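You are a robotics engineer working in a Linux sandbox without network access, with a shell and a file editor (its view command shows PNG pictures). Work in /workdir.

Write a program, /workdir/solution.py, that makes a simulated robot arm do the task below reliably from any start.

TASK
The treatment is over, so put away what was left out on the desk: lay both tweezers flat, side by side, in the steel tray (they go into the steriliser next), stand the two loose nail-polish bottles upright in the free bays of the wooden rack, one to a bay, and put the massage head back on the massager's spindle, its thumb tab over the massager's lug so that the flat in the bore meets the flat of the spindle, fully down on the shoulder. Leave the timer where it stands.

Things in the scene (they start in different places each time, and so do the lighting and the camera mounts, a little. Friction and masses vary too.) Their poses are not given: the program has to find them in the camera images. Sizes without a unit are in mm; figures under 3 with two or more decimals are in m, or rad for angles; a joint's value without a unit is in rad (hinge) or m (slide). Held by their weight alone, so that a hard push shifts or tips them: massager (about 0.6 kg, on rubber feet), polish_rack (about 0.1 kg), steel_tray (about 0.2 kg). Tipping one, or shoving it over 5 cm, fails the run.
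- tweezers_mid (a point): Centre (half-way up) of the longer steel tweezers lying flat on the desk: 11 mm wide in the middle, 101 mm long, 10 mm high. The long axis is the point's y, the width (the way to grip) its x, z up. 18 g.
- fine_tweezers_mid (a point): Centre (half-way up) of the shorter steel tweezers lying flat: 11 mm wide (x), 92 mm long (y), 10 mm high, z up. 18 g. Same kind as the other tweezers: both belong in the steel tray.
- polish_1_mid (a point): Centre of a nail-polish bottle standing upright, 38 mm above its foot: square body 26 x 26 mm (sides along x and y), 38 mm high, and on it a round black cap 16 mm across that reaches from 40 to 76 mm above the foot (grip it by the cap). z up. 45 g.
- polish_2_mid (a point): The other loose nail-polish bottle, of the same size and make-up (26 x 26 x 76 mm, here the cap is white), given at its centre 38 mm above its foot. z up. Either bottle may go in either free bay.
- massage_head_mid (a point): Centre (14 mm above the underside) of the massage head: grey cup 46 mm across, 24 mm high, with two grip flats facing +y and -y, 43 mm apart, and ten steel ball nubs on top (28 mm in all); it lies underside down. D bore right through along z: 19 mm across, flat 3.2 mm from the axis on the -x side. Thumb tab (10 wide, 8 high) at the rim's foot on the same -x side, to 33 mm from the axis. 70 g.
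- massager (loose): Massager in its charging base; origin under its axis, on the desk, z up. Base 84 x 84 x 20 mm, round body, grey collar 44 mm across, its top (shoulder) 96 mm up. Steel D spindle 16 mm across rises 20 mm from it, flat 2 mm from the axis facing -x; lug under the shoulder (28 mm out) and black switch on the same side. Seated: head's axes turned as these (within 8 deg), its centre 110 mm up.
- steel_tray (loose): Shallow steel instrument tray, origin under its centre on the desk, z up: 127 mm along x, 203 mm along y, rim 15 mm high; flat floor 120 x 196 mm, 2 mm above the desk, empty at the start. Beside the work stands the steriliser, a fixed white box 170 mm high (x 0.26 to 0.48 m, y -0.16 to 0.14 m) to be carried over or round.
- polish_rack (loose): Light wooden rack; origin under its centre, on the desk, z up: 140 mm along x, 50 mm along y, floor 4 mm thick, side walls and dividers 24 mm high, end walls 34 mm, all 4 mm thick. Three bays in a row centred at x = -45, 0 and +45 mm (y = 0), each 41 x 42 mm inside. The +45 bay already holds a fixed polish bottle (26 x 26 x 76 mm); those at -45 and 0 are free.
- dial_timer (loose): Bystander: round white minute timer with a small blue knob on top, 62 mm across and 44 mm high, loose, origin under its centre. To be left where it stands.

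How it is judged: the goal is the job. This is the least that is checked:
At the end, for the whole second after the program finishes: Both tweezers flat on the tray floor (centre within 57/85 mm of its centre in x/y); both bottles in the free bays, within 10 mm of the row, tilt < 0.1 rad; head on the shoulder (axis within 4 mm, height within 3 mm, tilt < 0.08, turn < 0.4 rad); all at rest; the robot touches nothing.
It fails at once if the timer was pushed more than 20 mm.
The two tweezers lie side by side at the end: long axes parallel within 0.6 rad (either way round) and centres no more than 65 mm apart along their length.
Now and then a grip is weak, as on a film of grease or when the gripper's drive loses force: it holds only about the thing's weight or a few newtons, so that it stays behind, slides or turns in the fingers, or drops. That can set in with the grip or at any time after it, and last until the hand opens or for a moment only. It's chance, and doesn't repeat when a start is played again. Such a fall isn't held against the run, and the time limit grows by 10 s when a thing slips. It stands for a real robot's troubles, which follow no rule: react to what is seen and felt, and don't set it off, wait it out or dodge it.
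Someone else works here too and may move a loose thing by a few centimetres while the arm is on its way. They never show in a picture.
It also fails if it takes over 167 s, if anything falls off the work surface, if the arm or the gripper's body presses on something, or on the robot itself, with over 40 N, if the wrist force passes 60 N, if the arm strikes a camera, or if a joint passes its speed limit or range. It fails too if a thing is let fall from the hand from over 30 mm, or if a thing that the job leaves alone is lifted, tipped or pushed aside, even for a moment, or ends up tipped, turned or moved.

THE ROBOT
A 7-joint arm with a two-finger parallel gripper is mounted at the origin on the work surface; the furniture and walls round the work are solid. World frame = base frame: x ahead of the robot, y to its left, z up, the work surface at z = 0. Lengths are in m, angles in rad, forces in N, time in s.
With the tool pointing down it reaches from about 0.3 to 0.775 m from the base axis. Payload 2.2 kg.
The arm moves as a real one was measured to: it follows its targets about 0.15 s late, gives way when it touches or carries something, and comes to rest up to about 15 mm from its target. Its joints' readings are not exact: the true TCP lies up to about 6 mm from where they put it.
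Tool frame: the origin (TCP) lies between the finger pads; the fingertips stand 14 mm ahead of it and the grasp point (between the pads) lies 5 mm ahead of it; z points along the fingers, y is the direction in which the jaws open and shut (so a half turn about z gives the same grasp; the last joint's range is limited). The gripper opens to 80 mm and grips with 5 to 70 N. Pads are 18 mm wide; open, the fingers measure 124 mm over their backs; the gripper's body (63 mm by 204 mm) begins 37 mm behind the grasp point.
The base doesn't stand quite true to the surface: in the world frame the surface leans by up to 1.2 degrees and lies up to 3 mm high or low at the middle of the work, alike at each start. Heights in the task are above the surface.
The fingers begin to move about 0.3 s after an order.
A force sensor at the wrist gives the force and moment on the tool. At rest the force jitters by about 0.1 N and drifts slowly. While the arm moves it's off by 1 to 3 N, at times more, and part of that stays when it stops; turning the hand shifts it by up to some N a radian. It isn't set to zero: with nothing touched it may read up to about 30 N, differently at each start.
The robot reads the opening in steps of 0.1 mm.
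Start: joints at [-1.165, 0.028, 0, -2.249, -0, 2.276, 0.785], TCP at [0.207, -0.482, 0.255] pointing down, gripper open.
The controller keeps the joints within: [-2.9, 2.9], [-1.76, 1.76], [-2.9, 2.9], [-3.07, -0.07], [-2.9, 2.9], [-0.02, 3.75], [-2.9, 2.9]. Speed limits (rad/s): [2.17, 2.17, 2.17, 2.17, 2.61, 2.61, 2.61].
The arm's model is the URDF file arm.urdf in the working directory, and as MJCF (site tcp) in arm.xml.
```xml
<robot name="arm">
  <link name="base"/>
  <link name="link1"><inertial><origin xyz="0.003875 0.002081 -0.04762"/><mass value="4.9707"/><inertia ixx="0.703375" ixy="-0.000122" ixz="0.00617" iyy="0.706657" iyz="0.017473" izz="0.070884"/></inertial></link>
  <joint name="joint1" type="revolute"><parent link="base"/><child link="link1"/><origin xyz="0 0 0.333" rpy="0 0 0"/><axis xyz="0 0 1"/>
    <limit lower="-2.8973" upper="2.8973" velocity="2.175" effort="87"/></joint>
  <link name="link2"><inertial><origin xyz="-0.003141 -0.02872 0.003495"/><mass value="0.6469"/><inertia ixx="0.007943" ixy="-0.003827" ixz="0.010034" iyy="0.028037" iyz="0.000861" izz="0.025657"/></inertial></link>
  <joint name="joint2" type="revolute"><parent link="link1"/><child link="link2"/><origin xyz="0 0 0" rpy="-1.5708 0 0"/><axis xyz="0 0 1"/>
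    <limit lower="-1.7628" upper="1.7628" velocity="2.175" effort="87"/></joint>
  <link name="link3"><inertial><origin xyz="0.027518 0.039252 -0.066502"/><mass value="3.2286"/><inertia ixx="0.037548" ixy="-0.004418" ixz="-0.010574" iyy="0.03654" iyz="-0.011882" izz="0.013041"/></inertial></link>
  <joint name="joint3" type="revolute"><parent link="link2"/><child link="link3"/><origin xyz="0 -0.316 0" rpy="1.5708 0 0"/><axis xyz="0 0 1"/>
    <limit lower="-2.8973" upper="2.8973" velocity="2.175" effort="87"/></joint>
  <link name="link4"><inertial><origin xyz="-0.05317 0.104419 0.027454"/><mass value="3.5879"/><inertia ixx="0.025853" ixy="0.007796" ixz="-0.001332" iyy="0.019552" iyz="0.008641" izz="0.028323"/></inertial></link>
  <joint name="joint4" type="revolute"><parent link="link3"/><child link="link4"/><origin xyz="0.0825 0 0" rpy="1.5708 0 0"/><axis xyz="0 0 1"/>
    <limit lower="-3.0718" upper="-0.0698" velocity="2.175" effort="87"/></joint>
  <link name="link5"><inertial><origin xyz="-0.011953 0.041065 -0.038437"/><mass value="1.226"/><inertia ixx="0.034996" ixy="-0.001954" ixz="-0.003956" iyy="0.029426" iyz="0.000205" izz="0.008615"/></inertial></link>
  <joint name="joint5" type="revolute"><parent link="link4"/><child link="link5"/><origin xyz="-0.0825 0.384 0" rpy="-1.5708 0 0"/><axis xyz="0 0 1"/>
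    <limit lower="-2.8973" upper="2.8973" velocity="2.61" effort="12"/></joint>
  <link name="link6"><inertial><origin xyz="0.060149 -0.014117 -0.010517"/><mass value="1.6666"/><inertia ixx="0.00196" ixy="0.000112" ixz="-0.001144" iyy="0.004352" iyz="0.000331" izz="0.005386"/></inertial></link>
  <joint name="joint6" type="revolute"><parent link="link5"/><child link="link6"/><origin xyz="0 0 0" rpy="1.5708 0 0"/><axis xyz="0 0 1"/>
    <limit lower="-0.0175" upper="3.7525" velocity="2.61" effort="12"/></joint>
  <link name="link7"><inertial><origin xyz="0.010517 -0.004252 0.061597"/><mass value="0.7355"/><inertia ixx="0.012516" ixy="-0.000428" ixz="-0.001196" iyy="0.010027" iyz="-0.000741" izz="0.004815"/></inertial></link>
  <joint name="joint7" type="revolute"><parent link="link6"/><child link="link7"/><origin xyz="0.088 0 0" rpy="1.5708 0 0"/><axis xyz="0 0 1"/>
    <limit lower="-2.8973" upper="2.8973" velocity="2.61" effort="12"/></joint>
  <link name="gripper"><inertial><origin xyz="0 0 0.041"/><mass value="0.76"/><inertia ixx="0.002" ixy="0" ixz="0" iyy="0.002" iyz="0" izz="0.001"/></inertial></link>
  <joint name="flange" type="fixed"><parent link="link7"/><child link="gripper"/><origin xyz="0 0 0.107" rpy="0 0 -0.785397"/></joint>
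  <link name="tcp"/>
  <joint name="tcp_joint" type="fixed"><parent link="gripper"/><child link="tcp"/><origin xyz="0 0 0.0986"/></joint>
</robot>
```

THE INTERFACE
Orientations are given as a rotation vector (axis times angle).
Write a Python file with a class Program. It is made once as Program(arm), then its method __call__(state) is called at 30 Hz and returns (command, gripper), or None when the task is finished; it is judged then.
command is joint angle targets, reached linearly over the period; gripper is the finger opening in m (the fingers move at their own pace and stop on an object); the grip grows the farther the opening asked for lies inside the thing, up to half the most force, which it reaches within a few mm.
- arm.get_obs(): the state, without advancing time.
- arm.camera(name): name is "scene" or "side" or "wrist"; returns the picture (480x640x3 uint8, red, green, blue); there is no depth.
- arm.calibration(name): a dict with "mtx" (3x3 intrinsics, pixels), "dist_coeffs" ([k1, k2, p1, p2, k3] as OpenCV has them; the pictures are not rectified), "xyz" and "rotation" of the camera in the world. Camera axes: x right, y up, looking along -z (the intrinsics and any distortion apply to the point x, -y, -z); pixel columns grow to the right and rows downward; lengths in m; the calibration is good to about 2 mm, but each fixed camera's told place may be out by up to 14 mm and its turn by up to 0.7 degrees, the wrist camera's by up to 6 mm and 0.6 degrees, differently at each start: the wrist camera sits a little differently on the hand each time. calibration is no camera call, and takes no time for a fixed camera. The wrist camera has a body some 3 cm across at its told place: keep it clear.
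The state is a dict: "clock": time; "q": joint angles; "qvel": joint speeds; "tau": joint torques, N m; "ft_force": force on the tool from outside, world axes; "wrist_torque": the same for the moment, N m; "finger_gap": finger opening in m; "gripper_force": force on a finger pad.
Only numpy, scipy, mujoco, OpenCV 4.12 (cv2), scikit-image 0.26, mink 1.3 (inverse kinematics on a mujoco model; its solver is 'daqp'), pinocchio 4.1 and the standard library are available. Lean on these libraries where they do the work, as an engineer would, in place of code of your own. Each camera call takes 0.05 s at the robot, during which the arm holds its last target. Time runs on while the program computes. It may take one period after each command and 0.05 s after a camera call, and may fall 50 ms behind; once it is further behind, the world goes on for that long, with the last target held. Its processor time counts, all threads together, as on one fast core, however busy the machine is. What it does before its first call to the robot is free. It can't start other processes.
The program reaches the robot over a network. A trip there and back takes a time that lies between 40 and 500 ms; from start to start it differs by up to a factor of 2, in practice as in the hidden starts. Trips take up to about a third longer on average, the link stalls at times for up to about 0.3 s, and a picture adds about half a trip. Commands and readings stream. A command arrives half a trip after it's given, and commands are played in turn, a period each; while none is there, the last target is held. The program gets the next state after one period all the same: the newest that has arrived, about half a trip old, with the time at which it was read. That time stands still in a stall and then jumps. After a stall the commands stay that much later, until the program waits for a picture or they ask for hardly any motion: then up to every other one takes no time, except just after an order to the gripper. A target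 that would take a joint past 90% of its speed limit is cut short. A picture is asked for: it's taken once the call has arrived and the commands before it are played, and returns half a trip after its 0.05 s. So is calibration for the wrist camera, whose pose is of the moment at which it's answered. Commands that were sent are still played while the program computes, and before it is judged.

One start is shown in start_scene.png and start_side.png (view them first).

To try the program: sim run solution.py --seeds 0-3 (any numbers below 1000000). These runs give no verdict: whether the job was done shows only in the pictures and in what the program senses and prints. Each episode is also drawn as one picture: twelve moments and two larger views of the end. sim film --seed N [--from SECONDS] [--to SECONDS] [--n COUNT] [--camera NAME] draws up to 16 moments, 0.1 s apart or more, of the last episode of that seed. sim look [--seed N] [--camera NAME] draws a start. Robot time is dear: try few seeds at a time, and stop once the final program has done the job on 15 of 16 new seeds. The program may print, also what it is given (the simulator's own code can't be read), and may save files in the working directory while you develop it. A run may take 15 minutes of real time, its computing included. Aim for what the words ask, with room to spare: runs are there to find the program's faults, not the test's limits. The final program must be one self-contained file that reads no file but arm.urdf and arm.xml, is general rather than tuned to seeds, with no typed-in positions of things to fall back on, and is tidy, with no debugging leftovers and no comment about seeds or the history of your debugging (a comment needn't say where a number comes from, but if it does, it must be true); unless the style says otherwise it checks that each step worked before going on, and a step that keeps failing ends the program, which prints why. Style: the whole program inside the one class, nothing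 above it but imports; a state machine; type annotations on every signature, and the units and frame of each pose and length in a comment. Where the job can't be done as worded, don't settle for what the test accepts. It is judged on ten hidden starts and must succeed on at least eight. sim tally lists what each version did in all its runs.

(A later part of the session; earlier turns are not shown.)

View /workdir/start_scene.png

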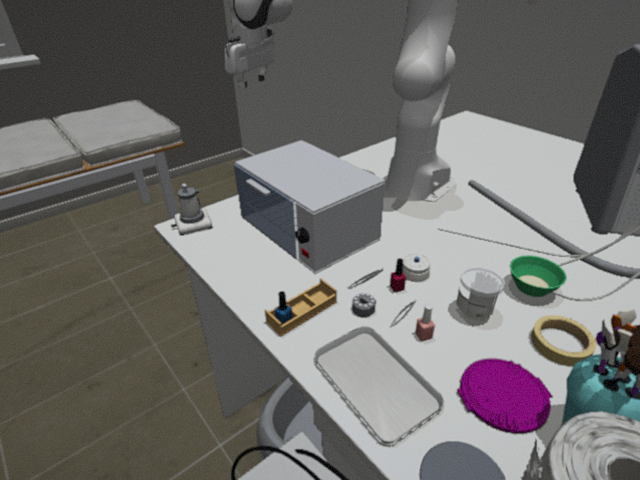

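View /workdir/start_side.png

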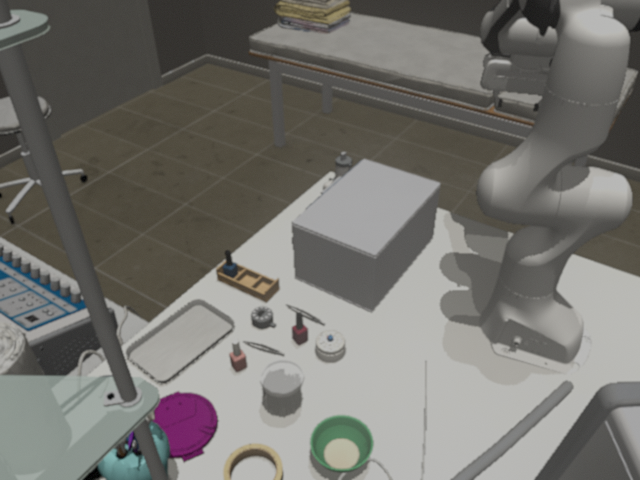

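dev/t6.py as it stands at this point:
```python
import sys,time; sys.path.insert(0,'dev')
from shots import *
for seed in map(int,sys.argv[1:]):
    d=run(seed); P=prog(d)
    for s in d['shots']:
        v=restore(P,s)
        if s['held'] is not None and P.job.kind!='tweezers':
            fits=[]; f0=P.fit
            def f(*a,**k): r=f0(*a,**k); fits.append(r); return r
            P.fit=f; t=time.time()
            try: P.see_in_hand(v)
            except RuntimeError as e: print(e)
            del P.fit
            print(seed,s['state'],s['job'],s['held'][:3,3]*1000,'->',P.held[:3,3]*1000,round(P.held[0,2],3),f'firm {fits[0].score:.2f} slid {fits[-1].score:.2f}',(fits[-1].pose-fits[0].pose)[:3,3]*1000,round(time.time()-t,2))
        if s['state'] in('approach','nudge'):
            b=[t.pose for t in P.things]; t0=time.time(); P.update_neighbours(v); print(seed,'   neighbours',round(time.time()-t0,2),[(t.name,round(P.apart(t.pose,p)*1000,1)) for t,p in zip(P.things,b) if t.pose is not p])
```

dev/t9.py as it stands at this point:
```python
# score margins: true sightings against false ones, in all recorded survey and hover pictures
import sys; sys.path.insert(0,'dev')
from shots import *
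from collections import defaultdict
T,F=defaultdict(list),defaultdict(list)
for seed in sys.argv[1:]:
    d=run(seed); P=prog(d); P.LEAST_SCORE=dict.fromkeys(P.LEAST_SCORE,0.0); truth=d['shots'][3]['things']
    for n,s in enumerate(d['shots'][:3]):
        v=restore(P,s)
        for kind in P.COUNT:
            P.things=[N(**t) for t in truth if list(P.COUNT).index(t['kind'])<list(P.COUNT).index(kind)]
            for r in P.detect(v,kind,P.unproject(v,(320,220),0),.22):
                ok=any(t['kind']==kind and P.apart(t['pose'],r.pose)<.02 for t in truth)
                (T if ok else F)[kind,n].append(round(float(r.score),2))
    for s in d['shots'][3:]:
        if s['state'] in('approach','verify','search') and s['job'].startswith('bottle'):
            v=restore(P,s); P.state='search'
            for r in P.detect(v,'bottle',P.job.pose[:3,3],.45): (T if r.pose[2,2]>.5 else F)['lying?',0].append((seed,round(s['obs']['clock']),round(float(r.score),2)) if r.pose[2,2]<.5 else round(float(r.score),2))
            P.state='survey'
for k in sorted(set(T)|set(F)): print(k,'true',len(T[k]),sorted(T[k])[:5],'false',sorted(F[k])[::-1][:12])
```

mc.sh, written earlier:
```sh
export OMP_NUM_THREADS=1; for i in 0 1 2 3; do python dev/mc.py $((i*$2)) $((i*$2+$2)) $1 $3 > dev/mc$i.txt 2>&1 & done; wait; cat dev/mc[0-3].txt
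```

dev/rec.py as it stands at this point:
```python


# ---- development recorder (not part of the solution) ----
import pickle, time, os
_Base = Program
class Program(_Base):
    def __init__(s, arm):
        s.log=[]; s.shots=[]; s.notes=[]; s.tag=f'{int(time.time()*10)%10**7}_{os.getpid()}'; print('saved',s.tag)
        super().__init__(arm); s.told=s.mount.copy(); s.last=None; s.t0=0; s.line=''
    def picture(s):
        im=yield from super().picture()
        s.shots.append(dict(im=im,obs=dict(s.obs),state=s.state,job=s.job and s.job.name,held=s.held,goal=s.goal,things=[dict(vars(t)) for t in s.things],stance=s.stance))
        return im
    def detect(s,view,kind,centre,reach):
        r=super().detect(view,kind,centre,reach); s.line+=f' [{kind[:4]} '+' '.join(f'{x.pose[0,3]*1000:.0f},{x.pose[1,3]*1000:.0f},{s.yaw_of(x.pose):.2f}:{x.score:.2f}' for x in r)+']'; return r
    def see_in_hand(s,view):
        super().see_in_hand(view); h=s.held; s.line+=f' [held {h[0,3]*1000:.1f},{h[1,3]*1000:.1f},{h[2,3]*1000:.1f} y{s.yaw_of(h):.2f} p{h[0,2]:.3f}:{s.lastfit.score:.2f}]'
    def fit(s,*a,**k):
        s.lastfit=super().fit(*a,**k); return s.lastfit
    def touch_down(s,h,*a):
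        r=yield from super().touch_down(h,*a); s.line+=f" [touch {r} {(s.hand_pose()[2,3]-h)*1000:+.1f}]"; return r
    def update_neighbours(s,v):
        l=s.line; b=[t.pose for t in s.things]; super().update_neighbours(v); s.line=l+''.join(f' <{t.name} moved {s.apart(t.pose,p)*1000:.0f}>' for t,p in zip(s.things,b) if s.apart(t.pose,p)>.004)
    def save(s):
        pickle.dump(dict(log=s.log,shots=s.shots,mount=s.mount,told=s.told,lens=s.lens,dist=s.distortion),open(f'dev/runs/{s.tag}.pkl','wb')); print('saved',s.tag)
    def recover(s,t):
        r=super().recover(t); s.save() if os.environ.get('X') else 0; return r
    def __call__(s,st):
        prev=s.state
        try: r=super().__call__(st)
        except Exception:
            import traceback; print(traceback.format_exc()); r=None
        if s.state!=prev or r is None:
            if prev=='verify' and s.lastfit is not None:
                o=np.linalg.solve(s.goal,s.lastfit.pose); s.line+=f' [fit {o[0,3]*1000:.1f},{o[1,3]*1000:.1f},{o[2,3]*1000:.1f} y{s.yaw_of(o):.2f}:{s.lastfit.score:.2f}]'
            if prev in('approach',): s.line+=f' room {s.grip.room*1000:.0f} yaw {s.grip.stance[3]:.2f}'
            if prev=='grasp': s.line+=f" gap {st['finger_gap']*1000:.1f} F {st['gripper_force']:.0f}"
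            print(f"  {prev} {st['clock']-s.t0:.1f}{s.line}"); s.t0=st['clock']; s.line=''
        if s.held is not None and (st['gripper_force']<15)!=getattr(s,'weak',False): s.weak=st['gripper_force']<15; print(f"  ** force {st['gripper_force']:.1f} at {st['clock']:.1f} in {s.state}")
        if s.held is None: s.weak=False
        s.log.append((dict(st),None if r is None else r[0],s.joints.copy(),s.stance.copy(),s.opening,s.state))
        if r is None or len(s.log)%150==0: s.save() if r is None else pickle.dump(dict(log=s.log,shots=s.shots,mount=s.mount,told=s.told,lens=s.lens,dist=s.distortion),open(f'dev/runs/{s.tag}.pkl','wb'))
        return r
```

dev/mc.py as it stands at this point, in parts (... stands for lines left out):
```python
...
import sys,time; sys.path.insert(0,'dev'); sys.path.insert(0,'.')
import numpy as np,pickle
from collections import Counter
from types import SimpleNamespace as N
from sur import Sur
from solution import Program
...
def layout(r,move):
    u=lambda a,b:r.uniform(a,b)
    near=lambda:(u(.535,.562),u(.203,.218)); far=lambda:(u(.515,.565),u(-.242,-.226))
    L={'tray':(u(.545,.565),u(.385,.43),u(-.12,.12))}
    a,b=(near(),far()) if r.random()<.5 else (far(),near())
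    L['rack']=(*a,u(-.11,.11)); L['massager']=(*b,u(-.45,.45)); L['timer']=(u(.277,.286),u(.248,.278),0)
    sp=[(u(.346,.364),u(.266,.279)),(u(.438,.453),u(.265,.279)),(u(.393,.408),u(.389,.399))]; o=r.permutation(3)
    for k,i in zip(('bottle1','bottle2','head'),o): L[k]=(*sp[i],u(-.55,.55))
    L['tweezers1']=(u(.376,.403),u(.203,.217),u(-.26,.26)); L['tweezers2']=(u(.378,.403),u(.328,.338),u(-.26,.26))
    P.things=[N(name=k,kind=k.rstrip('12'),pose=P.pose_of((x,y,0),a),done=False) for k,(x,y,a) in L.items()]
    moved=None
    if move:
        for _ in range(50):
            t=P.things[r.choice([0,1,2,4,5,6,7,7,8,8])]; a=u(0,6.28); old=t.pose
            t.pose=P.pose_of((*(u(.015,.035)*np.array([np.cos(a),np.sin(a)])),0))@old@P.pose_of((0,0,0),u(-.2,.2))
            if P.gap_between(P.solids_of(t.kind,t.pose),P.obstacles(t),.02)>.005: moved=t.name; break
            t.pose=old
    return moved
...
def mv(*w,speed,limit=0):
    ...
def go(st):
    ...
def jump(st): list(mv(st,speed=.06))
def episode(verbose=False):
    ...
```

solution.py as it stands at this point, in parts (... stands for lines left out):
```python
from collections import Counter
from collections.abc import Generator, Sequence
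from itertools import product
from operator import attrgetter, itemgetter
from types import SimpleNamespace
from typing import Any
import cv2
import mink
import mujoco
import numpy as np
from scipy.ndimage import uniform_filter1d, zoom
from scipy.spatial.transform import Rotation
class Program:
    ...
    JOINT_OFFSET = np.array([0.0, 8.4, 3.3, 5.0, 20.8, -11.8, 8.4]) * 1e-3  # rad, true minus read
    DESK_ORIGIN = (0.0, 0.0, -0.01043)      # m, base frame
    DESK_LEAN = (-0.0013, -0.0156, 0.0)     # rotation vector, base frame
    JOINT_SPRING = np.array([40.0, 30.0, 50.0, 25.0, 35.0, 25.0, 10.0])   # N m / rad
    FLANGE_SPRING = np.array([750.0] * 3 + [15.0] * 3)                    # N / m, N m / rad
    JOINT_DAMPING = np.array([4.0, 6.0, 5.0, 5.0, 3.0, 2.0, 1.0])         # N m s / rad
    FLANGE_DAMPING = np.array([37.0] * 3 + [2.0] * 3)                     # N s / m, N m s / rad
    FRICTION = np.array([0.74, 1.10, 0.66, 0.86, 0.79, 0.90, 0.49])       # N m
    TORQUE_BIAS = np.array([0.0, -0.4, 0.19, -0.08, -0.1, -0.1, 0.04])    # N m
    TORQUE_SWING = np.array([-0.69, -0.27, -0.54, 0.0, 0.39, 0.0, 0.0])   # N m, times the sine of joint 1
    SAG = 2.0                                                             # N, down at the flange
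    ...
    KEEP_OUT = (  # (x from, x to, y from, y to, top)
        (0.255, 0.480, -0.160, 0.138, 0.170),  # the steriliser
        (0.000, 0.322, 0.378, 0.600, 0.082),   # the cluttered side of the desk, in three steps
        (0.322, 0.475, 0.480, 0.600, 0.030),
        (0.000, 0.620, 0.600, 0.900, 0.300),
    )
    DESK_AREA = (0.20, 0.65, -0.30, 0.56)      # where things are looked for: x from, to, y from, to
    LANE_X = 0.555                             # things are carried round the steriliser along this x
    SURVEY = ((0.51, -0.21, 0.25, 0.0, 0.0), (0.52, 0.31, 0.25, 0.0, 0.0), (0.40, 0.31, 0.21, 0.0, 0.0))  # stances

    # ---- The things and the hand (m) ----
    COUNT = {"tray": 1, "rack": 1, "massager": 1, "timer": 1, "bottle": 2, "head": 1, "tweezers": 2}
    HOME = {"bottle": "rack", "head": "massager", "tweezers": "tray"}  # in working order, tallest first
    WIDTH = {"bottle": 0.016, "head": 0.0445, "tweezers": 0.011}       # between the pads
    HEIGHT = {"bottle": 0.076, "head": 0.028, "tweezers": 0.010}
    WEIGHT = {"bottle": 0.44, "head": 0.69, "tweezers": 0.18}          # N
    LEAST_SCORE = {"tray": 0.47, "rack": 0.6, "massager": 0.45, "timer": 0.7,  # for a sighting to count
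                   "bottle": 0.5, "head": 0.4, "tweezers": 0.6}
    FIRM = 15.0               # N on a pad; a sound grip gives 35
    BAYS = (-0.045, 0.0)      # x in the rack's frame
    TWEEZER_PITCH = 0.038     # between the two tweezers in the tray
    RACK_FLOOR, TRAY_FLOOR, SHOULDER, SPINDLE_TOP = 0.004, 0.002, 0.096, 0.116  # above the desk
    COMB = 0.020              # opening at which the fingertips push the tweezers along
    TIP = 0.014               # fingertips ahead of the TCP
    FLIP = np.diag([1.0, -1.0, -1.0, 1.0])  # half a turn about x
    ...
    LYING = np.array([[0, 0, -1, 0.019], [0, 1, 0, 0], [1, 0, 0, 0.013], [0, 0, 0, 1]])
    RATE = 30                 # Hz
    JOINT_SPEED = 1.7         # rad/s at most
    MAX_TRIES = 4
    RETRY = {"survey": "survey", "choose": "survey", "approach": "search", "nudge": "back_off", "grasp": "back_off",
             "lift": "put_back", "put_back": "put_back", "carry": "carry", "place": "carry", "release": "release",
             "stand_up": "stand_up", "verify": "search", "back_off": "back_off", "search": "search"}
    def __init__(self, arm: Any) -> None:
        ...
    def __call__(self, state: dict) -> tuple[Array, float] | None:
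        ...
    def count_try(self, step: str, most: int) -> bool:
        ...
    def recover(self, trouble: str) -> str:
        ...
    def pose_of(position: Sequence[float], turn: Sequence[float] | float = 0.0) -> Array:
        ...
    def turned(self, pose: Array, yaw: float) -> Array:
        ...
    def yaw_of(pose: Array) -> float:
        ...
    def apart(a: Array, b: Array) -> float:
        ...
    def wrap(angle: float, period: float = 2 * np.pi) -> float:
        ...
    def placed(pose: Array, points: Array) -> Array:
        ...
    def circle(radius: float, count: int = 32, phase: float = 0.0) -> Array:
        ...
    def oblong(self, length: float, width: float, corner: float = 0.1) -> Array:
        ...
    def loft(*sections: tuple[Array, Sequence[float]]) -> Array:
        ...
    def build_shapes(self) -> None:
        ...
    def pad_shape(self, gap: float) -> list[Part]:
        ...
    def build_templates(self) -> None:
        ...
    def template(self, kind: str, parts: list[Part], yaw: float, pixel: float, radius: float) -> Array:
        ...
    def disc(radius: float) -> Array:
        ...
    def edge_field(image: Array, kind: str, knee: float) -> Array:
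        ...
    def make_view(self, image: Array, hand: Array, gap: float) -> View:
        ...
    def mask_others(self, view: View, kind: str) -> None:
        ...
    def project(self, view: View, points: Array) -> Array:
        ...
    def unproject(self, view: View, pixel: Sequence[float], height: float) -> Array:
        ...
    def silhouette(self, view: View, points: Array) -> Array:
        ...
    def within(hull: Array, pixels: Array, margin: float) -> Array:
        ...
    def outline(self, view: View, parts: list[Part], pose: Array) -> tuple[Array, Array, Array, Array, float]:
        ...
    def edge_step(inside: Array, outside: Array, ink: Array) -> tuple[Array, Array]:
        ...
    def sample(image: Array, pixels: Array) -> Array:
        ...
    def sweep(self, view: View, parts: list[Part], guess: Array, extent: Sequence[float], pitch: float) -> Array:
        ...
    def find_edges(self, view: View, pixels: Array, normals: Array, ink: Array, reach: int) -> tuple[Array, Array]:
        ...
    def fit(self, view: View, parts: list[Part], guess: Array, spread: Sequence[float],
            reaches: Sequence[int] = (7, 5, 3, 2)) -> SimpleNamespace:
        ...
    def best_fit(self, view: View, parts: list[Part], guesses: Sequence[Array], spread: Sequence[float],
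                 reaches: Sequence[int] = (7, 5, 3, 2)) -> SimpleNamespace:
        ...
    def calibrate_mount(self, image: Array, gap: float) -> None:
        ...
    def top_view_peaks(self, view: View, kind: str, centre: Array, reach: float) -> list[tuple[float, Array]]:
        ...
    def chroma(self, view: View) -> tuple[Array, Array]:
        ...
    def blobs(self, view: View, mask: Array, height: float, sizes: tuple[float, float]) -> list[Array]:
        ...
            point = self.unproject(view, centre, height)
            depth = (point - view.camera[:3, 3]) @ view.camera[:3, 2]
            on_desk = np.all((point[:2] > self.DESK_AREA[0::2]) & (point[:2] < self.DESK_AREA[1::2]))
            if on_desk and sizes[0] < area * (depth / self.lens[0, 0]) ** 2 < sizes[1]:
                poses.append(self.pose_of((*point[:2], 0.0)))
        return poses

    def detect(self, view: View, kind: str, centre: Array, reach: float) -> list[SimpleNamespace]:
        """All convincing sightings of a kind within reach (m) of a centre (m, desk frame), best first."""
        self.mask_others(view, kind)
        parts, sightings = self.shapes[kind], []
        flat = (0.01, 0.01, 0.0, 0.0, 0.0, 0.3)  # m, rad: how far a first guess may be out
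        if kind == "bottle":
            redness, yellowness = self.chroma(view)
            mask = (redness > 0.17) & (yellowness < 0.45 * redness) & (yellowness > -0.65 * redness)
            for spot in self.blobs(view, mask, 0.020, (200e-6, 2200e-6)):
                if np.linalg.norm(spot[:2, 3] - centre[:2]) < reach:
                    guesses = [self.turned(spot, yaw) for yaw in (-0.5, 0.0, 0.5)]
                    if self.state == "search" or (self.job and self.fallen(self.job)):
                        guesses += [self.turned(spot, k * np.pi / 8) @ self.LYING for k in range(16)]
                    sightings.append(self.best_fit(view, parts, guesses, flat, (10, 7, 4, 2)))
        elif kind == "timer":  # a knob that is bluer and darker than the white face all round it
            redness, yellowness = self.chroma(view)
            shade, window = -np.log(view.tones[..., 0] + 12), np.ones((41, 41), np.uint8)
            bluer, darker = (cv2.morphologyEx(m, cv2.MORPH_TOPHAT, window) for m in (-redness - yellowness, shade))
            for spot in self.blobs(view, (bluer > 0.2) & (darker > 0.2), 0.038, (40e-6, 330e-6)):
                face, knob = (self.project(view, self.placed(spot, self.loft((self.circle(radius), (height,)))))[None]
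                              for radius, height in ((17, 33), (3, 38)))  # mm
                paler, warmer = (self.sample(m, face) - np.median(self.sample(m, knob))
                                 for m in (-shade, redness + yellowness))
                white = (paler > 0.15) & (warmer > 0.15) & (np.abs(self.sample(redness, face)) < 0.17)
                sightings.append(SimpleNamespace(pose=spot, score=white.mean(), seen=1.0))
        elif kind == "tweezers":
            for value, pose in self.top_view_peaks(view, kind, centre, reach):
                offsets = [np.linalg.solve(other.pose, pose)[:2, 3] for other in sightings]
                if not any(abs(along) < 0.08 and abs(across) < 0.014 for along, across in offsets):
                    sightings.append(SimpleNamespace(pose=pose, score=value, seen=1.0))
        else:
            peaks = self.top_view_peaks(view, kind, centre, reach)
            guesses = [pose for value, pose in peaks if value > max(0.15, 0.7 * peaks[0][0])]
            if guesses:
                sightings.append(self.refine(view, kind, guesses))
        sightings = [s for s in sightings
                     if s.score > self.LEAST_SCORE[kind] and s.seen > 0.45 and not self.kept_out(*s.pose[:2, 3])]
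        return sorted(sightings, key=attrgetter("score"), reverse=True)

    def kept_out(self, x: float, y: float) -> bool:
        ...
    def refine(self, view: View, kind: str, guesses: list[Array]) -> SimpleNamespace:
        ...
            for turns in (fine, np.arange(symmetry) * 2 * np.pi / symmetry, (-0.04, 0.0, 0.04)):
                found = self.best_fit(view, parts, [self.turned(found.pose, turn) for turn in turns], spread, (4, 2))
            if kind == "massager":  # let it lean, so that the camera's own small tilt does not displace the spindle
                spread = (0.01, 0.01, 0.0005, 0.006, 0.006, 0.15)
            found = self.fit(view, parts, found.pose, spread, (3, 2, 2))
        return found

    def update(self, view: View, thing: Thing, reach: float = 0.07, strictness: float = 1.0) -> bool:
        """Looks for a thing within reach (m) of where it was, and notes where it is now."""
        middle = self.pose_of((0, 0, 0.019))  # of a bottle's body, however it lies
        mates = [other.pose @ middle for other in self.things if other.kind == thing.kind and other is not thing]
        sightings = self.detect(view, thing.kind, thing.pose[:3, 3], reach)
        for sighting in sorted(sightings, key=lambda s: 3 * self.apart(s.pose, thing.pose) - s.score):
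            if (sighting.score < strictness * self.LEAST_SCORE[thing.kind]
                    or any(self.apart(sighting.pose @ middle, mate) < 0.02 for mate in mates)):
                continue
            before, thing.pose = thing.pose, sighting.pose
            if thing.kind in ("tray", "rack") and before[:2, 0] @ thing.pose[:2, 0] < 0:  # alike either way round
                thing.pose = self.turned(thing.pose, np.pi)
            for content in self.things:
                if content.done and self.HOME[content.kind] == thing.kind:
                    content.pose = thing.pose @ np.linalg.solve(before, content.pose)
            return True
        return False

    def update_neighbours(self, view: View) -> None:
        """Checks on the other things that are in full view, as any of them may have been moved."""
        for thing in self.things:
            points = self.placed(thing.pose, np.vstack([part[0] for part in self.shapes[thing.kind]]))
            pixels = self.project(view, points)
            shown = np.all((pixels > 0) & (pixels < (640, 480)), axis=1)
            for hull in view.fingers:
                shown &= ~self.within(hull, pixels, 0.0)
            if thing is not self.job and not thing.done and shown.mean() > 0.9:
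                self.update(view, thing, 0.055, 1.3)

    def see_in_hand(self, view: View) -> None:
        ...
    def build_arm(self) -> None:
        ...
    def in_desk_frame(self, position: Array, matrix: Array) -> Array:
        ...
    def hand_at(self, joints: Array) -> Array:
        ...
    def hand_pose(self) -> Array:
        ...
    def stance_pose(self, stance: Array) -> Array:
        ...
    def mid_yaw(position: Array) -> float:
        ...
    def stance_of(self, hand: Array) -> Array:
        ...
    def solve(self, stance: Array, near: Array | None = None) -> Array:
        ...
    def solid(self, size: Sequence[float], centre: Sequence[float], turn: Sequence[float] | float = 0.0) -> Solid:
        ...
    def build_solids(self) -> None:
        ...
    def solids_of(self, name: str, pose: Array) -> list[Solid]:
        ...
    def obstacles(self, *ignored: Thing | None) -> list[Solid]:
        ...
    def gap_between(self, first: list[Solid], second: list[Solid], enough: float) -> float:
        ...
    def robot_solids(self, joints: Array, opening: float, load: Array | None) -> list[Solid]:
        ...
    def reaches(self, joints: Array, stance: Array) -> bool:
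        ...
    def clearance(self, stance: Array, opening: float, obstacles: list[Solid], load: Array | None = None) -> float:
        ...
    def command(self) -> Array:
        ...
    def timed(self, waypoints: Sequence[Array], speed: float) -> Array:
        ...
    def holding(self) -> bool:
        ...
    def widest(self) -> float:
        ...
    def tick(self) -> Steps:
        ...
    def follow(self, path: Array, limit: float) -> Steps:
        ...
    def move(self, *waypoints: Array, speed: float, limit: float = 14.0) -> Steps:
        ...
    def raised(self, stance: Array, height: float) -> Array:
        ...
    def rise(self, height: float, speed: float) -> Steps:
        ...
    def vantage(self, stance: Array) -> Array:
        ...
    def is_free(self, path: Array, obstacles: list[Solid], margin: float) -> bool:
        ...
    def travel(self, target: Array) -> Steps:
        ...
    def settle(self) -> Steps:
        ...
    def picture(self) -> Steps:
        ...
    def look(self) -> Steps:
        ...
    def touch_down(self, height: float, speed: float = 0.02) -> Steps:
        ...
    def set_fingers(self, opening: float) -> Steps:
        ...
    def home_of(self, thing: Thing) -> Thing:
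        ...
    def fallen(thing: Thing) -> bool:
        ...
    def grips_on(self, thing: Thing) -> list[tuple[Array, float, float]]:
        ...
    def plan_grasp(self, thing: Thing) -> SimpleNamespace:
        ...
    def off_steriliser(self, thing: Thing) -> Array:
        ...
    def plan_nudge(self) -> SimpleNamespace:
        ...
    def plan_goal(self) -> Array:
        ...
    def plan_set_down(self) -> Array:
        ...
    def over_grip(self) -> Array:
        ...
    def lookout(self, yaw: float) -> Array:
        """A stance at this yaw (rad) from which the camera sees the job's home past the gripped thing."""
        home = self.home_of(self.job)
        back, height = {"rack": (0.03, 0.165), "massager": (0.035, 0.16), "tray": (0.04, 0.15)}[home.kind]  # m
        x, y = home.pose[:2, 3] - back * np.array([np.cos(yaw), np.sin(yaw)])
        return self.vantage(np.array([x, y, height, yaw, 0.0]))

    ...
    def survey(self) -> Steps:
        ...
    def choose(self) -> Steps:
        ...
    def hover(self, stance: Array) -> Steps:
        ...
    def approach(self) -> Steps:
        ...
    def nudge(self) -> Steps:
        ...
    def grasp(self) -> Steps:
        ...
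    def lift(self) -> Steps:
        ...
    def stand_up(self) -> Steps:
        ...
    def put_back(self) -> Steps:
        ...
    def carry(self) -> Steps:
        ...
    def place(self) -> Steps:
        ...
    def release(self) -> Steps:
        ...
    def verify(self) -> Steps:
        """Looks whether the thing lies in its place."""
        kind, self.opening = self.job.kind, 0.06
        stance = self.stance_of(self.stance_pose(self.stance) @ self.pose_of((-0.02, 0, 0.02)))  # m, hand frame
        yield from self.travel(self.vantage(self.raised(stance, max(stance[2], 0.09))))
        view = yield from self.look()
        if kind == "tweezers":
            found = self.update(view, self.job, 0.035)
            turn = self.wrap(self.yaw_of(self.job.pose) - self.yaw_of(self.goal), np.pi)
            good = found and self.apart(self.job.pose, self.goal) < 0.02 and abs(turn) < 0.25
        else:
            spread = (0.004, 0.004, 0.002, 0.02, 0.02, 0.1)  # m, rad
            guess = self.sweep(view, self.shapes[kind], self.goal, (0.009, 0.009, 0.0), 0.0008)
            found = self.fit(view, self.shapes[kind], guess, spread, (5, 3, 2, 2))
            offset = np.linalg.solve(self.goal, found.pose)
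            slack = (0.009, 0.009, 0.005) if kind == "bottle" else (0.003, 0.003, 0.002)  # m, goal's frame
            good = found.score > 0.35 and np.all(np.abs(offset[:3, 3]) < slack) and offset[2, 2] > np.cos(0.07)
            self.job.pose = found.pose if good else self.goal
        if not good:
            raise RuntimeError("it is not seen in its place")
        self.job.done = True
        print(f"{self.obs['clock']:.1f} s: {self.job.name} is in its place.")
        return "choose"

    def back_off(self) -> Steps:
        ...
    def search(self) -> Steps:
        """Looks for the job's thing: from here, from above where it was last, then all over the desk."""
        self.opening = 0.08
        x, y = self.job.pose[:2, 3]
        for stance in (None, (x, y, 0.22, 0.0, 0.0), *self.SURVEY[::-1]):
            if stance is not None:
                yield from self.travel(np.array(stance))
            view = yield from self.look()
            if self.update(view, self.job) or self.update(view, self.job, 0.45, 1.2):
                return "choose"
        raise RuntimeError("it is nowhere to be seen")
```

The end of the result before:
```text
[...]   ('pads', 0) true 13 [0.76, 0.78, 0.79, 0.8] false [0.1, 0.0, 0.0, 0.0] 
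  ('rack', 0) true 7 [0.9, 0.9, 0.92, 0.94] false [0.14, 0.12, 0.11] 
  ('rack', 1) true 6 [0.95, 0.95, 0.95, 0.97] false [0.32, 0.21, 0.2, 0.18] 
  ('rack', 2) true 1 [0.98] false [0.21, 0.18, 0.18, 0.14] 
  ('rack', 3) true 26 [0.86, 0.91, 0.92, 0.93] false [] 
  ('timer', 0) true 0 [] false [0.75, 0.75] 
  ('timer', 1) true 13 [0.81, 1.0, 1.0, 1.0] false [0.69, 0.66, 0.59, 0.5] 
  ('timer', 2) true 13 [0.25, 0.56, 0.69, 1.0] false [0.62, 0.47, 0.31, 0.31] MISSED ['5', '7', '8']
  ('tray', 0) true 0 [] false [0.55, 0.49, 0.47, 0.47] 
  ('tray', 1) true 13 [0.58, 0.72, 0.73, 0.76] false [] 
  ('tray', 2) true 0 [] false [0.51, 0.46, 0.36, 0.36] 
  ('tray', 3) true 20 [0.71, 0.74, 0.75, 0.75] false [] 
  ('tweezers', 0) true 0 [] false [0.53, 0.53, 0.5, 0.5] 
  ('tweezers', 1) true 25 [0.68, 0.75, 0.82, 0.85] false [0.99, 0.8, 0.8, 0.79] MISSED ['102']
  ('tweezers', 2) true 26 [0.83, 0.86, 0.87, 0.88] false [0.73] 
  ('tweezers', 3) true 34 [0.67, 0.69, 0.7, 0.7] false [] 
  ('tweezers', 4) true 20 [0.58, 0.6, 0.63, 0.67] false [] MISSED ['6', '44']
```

```bash
cd /workdir && python - <<'E'
s=open('solution.py').read()
def rep(a,b,n=1):
    global s
    assert s.count(a)==n,(a,s.count(a)); s=s.replace(a,b)
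rep('"massager": 0.45, "timer": 0.7,  #','"massager": 0.45, "timer": 0.8,  #')
rep('''            mask = (redness > 0.17) & (yellowness < 0.45 * redness) & (yellowness > -0.65 * redness)
            for spot in self.blobs(view, mask, 0.020, (200e-6, 2200e-6)):
                if np''','''            rosy = (yellowness < 0.45 * redness) & (yellowness > -0.65 * redness)
            masks = [rosy & (redness > level) for level in (0.17, 0.32)]  # for deep shade, and for reddish light
            for spot in (spot for mask in masks for spot in self.blobs(view, mask, 0.020, (200e-6, 2200e-6))):
                if np''')
rep('''    def update(self, view: View, thing: Thing, reach: float = 0.07, strictness: float = 1.0) -> bool:
        """Looks for a thing within reach (m) of where it was, and notes where it is now."""
''','''    def update(self, view: View, thing: Thing, reach: float = 0.07, caution: float = 0.0) -> bool:
        """Looks for a thing within reach (m) of where it was, and notes where it is now. A sighting has to
        score more than usual by the caution."""
''')
rep('''        sightings = self.detect(view, thing.kind, thing.pose[:3, 3], reach)
        for sighting in sorted(sightings, key=lambda s: 3 * self.apart(s.pose, thing.pose) - s.score):
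            if (sighting.score < strictness * self.LEAST_SCORE[thing.kind]
                    or any(self.apart(sighting.pose @ middle, mate) < 0.02 for mate in mates)):
                continue
''','''        sightings = self.detect(view, thing.kind, thing.pose[:3, 3], reach, caution)
        for sighting in sorted(sightings, key=lambda s: 3 * self.apart(s.pose, thing.pose) - s.score):
            if any(self.apart(sighting.pose @ middle, mate) < 0.02 for mate in mates):
                continue
''')
rep('''    def detect(self, view: View, kind: str, centre: Array, reach: float) -> list[SimpleNamespace]:
        """All convincing sightings of a kind within reach (m) of a centre (m, desk frame), best first."""
''','''    def detect(self, view: View, kind: str, centre: Array, reach: float, caution: float = 0.0) -> list[SimpleNamespace]:
        """The sightings of a kind within reach (m) of a centre (m, desk frame) whose score beats the least
        by the caution, best first."""
''')
rep('''        """Looks for a thing within reach (m) of where it was, and notes where it is now. A sighting has to
        score more than usual by the caution."""
''','''        """Looks for a thing within reach (m) of where it was, and notes where it is now."""
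''')
rep('''        sightings = [s for s in sightings
                     if s.score > self.LEAST_SCORE[kind] and s.seen > 0.45 and not self.kept_out(*s.pose[:2, 3])]
''','''        least = self.LEAST_SCORE[kind] + caution
        sightings = [s for s in sightings if s.score > least and s.seen > 0.45 and not self.kept_out(*s.pose[:2, 3])]
''')
rep('self.update(view, thing, 0.055, 1.3)','self.update(view, thing, 0.055, 0.15)')
rep('self.update(view, self.job, 0.45, 1.2)','self.update(view, self.job, 0.45, 0.1)')
rep('''            found = self.update(view, self.job, 0.035)
''','''            found = self.update(view, self.job, 0.035, -0.15)  # steel on steel is faint
''')
open('solution.py','w').write(s)
E
sed -i 's/def detect(s,view,kind,centre,reach):/def detect(s,view,kind,centre,reach,*a):/; s/super().detect(view,kind,centre,reach)/super().detect(view,kind,centre,reach,*a)/' dev/rec.py
awk 'length>120' solution.py
export OMP_NUM_THREADS=1; for m in plain tint; do python dev/t13.py $m 0 5 6 7 8 40 41 42 43 44 100 102 103 > dev/st_$m.txt 2>&1 & done; python dev/t6.py 5 6 7 8 40 41 42 43 44 102 103 | grep neighbours > dev/nb.txt & python dev/t9.py 0 5 6 7 8 40 41 42 43 44 102 103 | grep lying; wait; grep -h -e bottle -e timer dev/st_plain.txt dev/st_tint.txt; cat dev/nb.txt | sed 's/np.float64//g' | cut -c1-170
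```

```text
('lying?', 0) true 162 [0.25, 0.32, 0.46, 0.46, 0.46] false [('44', 61, 0.29), ('44', 61, 0.29), ('44', 29, 0.74), ('44', 29, 0.73), ('44', 25, 0.7), ('44', 25, 0.7)]
  ('bottle', 1) true 50 [0.69, 0.7, 0.73, 0.73] false [] 
  ('bottle', 2) true 52 [0.65, 0.65, 0.7, 0.7] false [] 
  ('bottle', 3) true 27 [0.63, 0.72, 0.73, 0.73] false [] 
  ('timer', 0) true 0 [] false [0.66] 
  ('timer', 1) true 13 [1.0, 1.0, 1.0, 1.0] false [0.69, 0.66, 0.47, 0.38] 
  ('timer', 2) true 13 [0.56, 1.0, 1.0, 1.0] false [0.66, 0.47, 0.31, 0.16] MISSED ['7']
  ('bottle', 1) true 49 [0.17, 0.69, 0.69, 0.73] false [0.33, 0.27, 0.23, 0.23] 
  ('bottle', 2) true 50 [0.18, 0.65, 0.65, 0.7] false [0.12, 0.03] MISSED ['103']
  ('bottle', 3) true 27 [0.63, 0.73, 0.73, 0.73] false [] 
  ('timer', 0) true 0 [] false [0.75, 0.75] 
  ('timer', 1) true 13 [0.81, 1.0, 1.0, 1.0] false [0.69, 0.66, 0.59, 0.5] 
  ('timer', 2) true 13 [0.25, 0.56, 0.69, 1.0] false [0.62, 0.47, 0.31, 0.31] MISSED ['5', '7', '8']
5    neighbours 0.1 [('timer', 1.9), ('tweezers 1', 1.4), ('tweezers 2', 1.1)]
5    neighbours 0.04 [('tweezers 2', 2.1)]
5    neighbours 0.3 [('tweezers 1', 2.8), ('tweezers 2', 3.6)]
5    neighbours 0.0 []
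5    neighbours 0.05 [('tweezers 1', 0.7)]
5    neighbours 0.0 []
5    neighbours 0.0 []
6    neighbours 0.1 [('timer', 0.9), ('tweezers 1', 1.1), ('tweezers 2', 1.1)]
6    neighbours 0.28 [('timer', 0.4), ('head', 0.8), ('tweezers 2', 2.8)]
6    neighbours 0.05 []
6    neighbours 0.0 []
6    neighbours 0.0 []
6    neighbours 0.0 []
7    neighbours 0.3 [('head', 0.3), ('tweezers 1', 1.1), ('tweezers 2', 5.9)]
7    neighbours 0.05 [('tweezers 2', 3.6)]
7    neighbours 0.09 [('tweezers 1', 1.4), ('tweezers 2', 0.7)]
7    neighbours 0.04 [('tweezers 1', 2.1)]
7    neighbours 0.0 []
7    neighbours 0.0 []
7    neighbours 0.0 []
8    neighbours 0.09 [('tweezers 1', 17.7), ('tweezers 2', 2.1)]
8    neighbours 0.29 [('head', 0.2), ('tweezers 1', 1.4), ('tweezers 2', 1.1)]
8    neighbours 0.09 [('tweezers 1', 3.2), ('tweezers 2', 2.1)]
8    neighbours 0.04 [('tweezers 1', 0.7)]
8    neighbours 0.0 []
8    neighbours 0.0 []
40    neighbours 0.12 [('bottle 2', 0.6), ('tweezers 1', 2.5), ('tweezers 2', 1.1)]
40    neighbours 0.2 []
40    neighbours 0.0 []
40    neighbours 0.05 [('tweezers 1', 2.2)]
40    neighbours 0.0 []
40    neighbours 0.0 []
41    neighbours 0.28 [('bottle 2', 0.5), ('head', 0.8), ('tweezers 1', 2.2)]
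41    neighbours 0.28 [('bottle 2', 0.1), ('head', 0.1), ('tweezers 1', 2.1)]
41    neighbours 0.09 [('tweezers 1', 2.5), ('tweezers 2', 3.5)]
41    neighbours 0.0 []
41    neighbours 0.04 [('tweezers 2', 2.5)]
41    neighbours 0.0 []
41    neighbours 0.0 []
42    neighbours 0.33 [('timer', 2.5), ('bottle 2', 0.1), ('head', 0.4), ('tweezers 1', 2.7)]
42    neighbours 0.25 [('head', 0.4), ('tweezers 1', 2.1)]
42    neighbours 0.09 [('tweezers 1', 1.1), ('tweezers 2', 2.5)]
42    neighbours 0.05 [('tweezers 2', 2.1)]
42    neighbours 0.05 [('tweezers 2', 2.7)]
42    neighbours 0.0 []
42    neighbours 0.0 []
43    neighbours 0.31 [('timer', 1.4), ('bottle 2', 0.4), ('head', 0.6), ('tweezers 1', 2.5)]
43    neighbours 0.3 [('head', 1.0), ('tweezers 1', 3.5), ('tweezers 2', 2.1)]
43    neighbours 0.0 []
43    neighbours 0.05 [('tweezers 2', 2.7)]
43    neighbours 0.0 []
43    neighbours 0.0 []
44    neighbours 0.15 [('timer', 1.9), ('bottle 2', 0.9), ('tweezers 1', 2.2), ('tweezers 2', 1.1)]
44    neighbours 0.0 []
44    neighbours 0.0 []
44    neighbours 0.22 [('rack', 1.0), ('bottle 1', 1.1), ('tweezers 1', 2.2), ('tweezers 2', 3.6)]
44    neighbours 0.05 [('tweezers 1', 4.5)]
44    neighbours 0.05 [('tweezers 2', 4.5)]
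44    neighbours 0.0 []
44    neighbours 0.0 []
44    neighbours 0.0 []
102    neighbours 0.35 [('timer', 2.3), ('bottle 2', 1.0), ('head', 0.7), ('tweezers 1', 1.1), ('tweezers 2', 0.7)]
102    neighbours 0.09 [('tweezers 1', 4.1), ('tweezers 2', 1.1)]
102    neighbours 0.05 [('tweezers 2', 4.0)]
102    neighbours 0.05 [('tweezers 2', 2.7)]
102    neighbours 0.05 [('tweezers 2', 2.1)]
103    neighbours 0.3 [('bottle 2', 0.7), ('head', 0.8), ('tweezers 1', 4.5)]
```

```bash
cd /workdir && python - <<'E'
s=open('solution.py').read()
a='''        x, y = home.pose[:2, 3] - back * np.array([np.cos(yaw), np.sin(yaw)])
'''
assert s.count(a)==1
s=s.replace(a,'''        height += 0.015 * self.tries[f"carry {self.job.name}"]  # a new angle on a new try
'''+a)
open('solution.py','w').write(s)
E
md5sum solution.py; sim run solution.py --seeds 104-107
```

```text
954521e2991ee4d726108b0a90dfe28b  solution.py
seed 104: ran (115.17 s, 5.69 s of it while the program computed)
  peaks (forces smoothed over 0.04 s; joint_speed as a share of its limit): {'wrist_N': 8.34, 'joint_speed': 0.63}
  printed:
    25.1 s: bottle 1 is in its place.
    31.8 s, lift bottle 2: the grip has gone weak
    54.4 s: bottle 2 is in its place.
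    75.6 s: head is in its place.
    91.1 s: tweezers 2 is in its place.
    113.2 s: tweezers 1 is in its place.
    113.6 s: everything is put away.
seed 105: ran (97.59 s, 4.22 s of it while the program computed)
  peaks (forces smoothed over 0.04 s; joint_speed as a share of its limit): {'wrist_N': 8.38, 'joint_speed': 0.64}; upsets: ['tweezers was moved 29 mm at 6.5 s']
  printed:
    23.1 s: bottle 1 is in its place.
    37.2 s: bottle 2 is in its place.
    56.9 s: head is in its place.
    73.8 s: tweezers 1 is in its place.
    95.7 s: tweezers 2 is in its place.
    96.1 s: everything is put away.
seed 106: ran (100.53 s, 5.33 s of it while the program computed)
  peaks (forces smoothed over 0.04 s; joint_speed as a share of its limit): {'wrist_N': 8.39, 'joint_speed': 0.64}
  printed:
    24.5 s: bottle 1 is in its place.
    42.0 s: bottle 2 is in its place.
    61.8 s: head is in its place.
    76.4 s: tweezers 2 is in its place.
    98.8 s: tweezers 1 is in its place.
    99.0 s: everything is put away.
seed 107: ran (91.78 s, 4.72 s of it while the program computed)
  peaks (forces smoothed over 0.04 s; joint_speed as a share of its limit): {'wrist_N': 8.44, 'joint_speed': 0.64}
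  printed:
    21.3 s: bottle 1 is in its place.
    34.5 s: bottle 2 is in its place.
    53.1 s: head is in its place.
    69.3 s: tweezers 2 is in its place.
    90.1 s: tweezers 1 is in its place.
    90.3 s: everything is put away.
seed 104 drawn, picture: /workdir/pics/film_32_104.png
seed 105 drawn, picture: /workdir/pics/film_32_105.png
seed 106 drawn, picture: /workdir/pics/film_32_106.png
seed 107 drawn, picture: /workdir/pics/film_32_107.png
4 run
```

```bash
cd /workdir && cat > dev/ends.py <<'E'
import sys,glob,os,subprocess,cv2,numpy as np
rows=[]
for seed in sys.argv[1:]:
    f=max(glob.glob(f'pics/film_*_{seed}.png'),key=os.path.getmtime); im=cv2.imread(f)
    o=subprocess.run(f'sim film --seed {seed} --from 500 --to 501 --n 1 --camera scene',shell=True,capture_output=True,text=True); print(o.stdout.strip(),o.stderr.strip())
    p=[w for w in o.stdout.split() if w.endswith('.png')]; sc=cv2.imread(p[0]) if p else im[450:675,900:]; print(sc.shape)
    if sc.shape[1]>640: sc=sc[:,:sc.shape[0]*4//3]
    sc=cv2.resize(sc,(600,450),interpolation=cv2.INTER_CUBIC); r=np.hstack([im[675:],sc]); cv2.putText(r,seed,(10,440),0,1,(0,255,255),2); rows.append(r)
cv2.imwrite('dev/m.png',np.vstack(rows))
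E
python dev/ends.py 104 105 106 107
```

View /workdir/dev/m.png

```text
picture: /workdir/pics/part_5_104.png 
(450, 1200, 3)
picture: /workdir/pics/part_6_105.png 
(450, 1200, 3)
picture: /workdir/pics/part_7_106.png 
(450, 1200, 3)
picture: /workdir/pics/part_8_107.png 
(450, 1200, 3)
```

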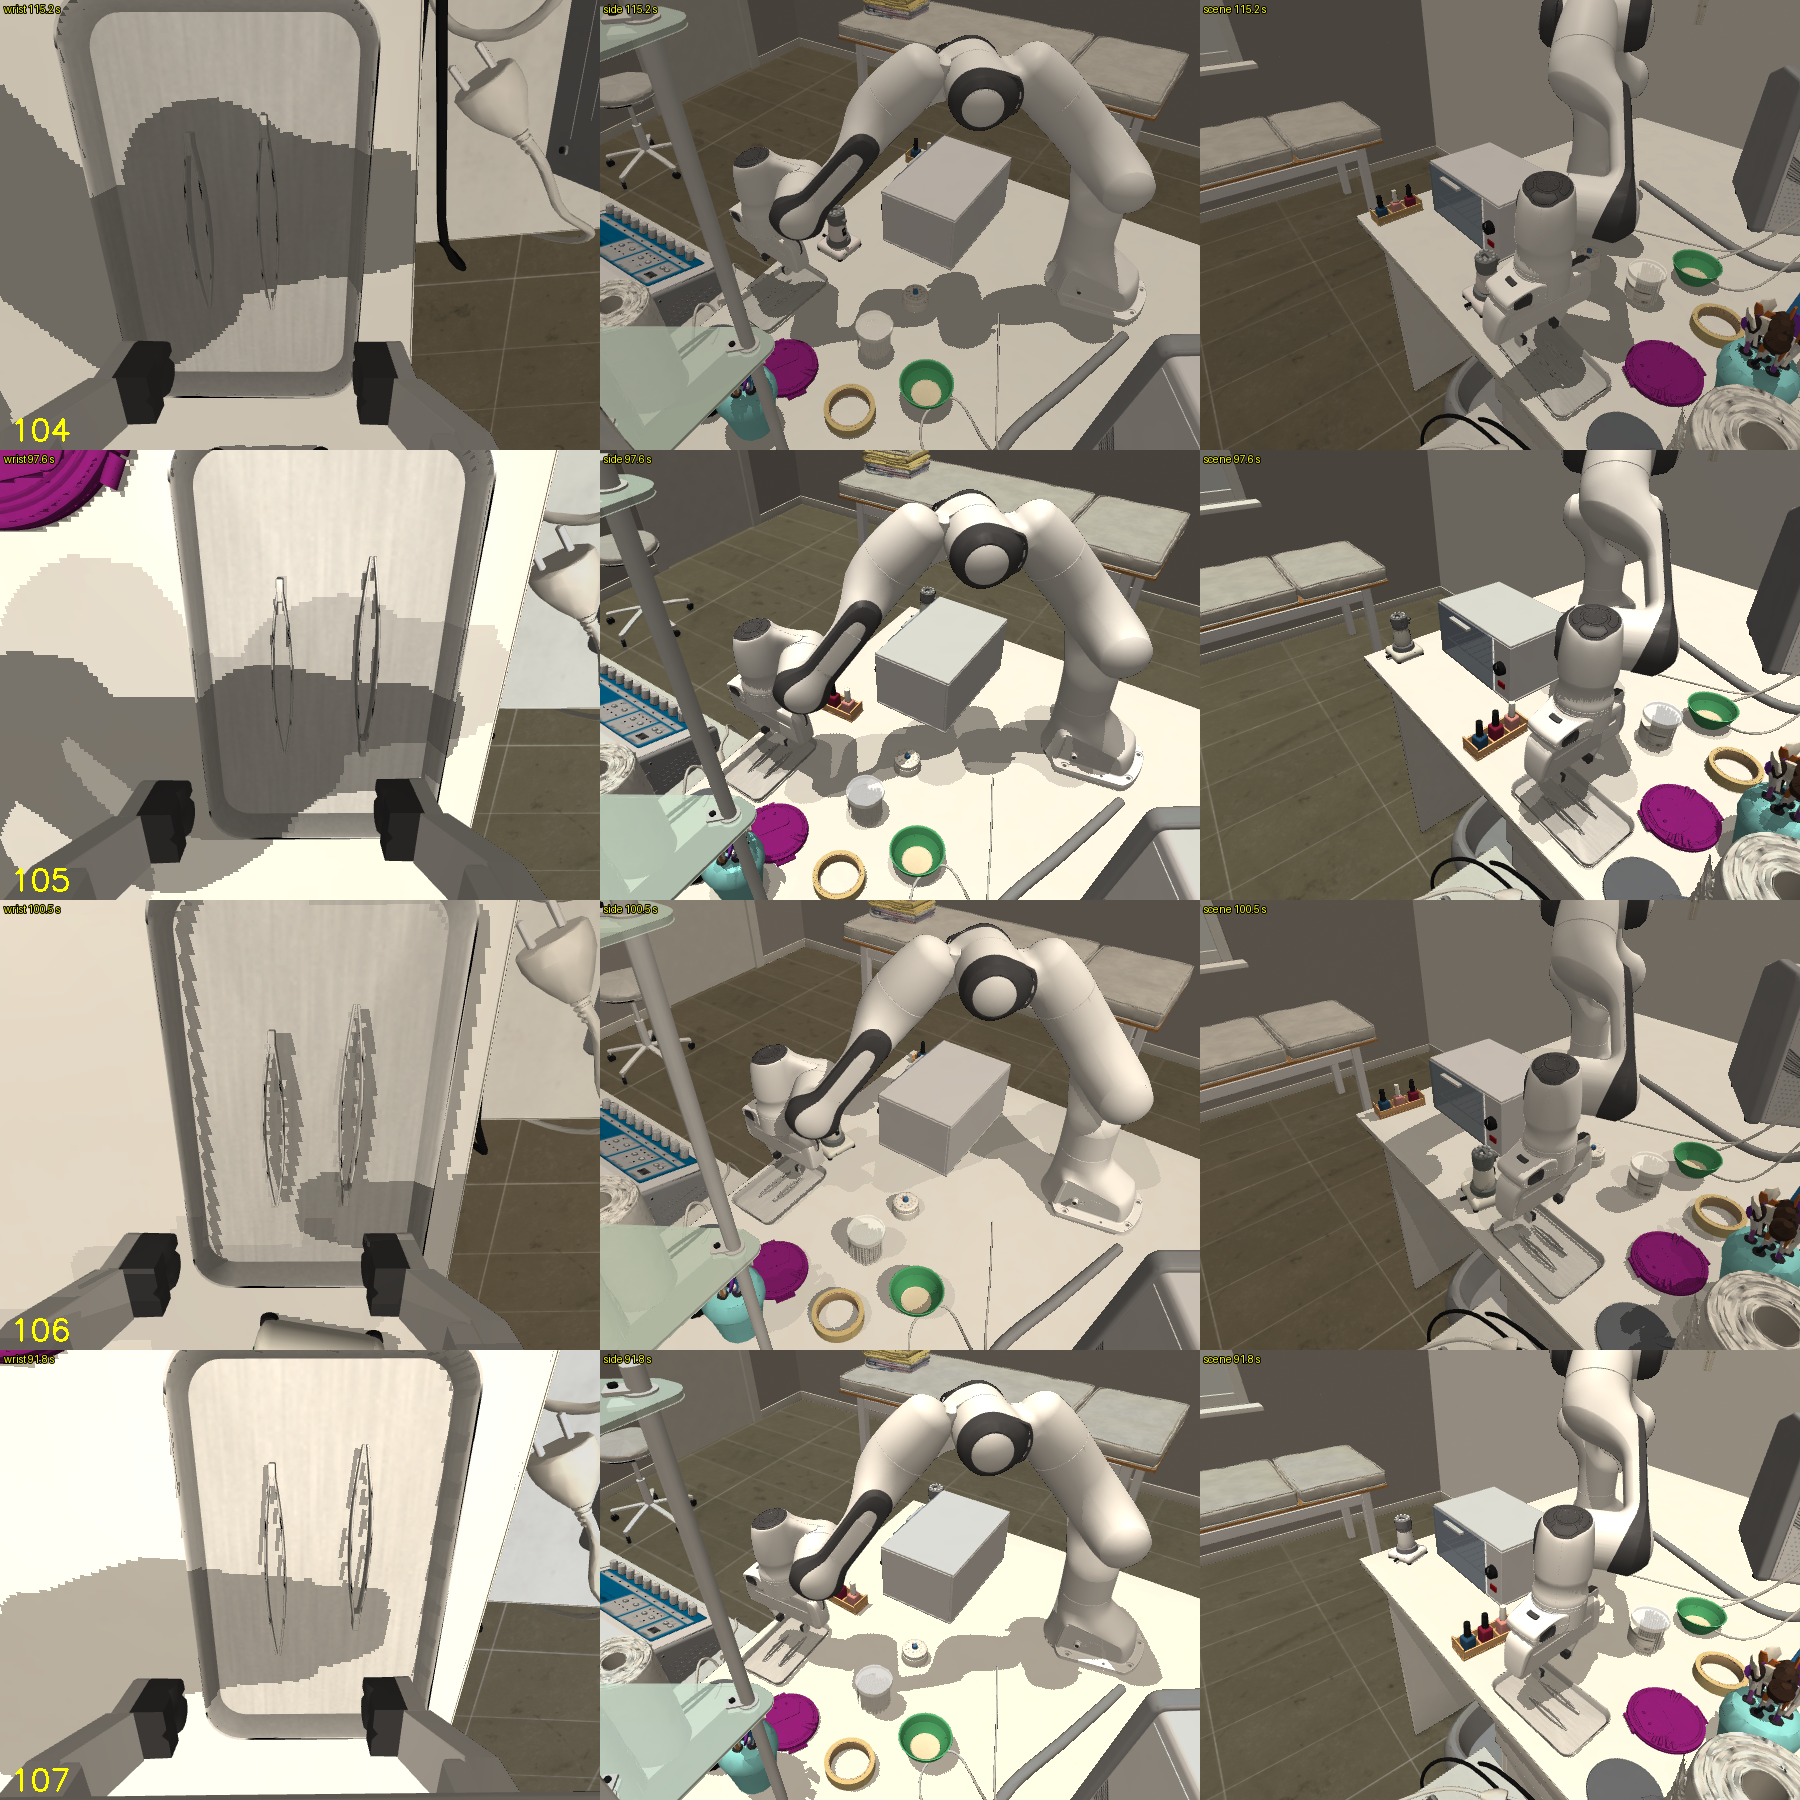

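```bash
cd /workdir && sed -i 's/r.choice(\[0,1,2,4,5,6,7,7,8,8\])/r.choice([7,7,7,8])/; s/u(.015,.035)/u(.015,.031)/' dev/mc.py && bash dev/mc.sh 1 60 | grep -v PLACE | cut -c1-200
```

```text
33 tweezers1 tweezers1: there is no room to grip it 1.6 [('bottle1', 12, 0.0), ('bottle2', 7, -1.57), ('head', 8, 0.0), ('tweezers2', 12, 0.0)]
{'tight': np.int64(3), 'round': 21, 'n': 60, 'bad': 1, 'tightplace': 2}
62 tweezers1 tweezers1: there is no room to grip it 1.6 [('bottle1', 12, 0.0), ('bottle2', 10, -1.57), ('head', 9, 0.0), ('tweezers2', 12, 0.0)]
92 tweezers2 None 1.9 [('bottle1', 12, 0.0), ('bottle2', 11, -1.57), ('nudge', 4), ('tweezers1', 10, 0.0), ('head', 2, 0.0), ('tweezers2', 12, 0.0)]
97 tweezers1 tweezers1: there is no room to grip it 1.6 [('bottle1', 12, 0.0), ('bottle2', 12, 0.0), ('head', 10, 0.8), ('tweezers2', 12, 0.0)]
104 tweezers1 tweezers1: there is no room to grip it 1.6 [('bottle1', 12, 0.0), ('bottle2', 12, -1.57), ('head', 8, -0.55), ('tweezers2', 12, 0.0)]
114 tweezers1 tweezers1: there is no room to grip it 1.6 [('bottle1', 12, 0.0), ('bottle2', 12, 0.0), ('head', 7, 0.0), ('tweezers2', 12, 0.0)]
{'tight': np.int64(4), 'round': 22, 'n': 60, 'bad': 4}
151 tweezers1 tweezers1: there is no room to grip it 1.6 [('bottle1', 12, 0.0), ('bottle2', 10, -1.57), ('head', 10, 0.0), ('tweezers2', 12, 0.2)]
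{'tight': np.int64(3), 'round': 22, 'n': 60, 'bad': 1}
{'tight': np.int64(5), 'round': 19, 'n': 60, 'bad': 0}
```

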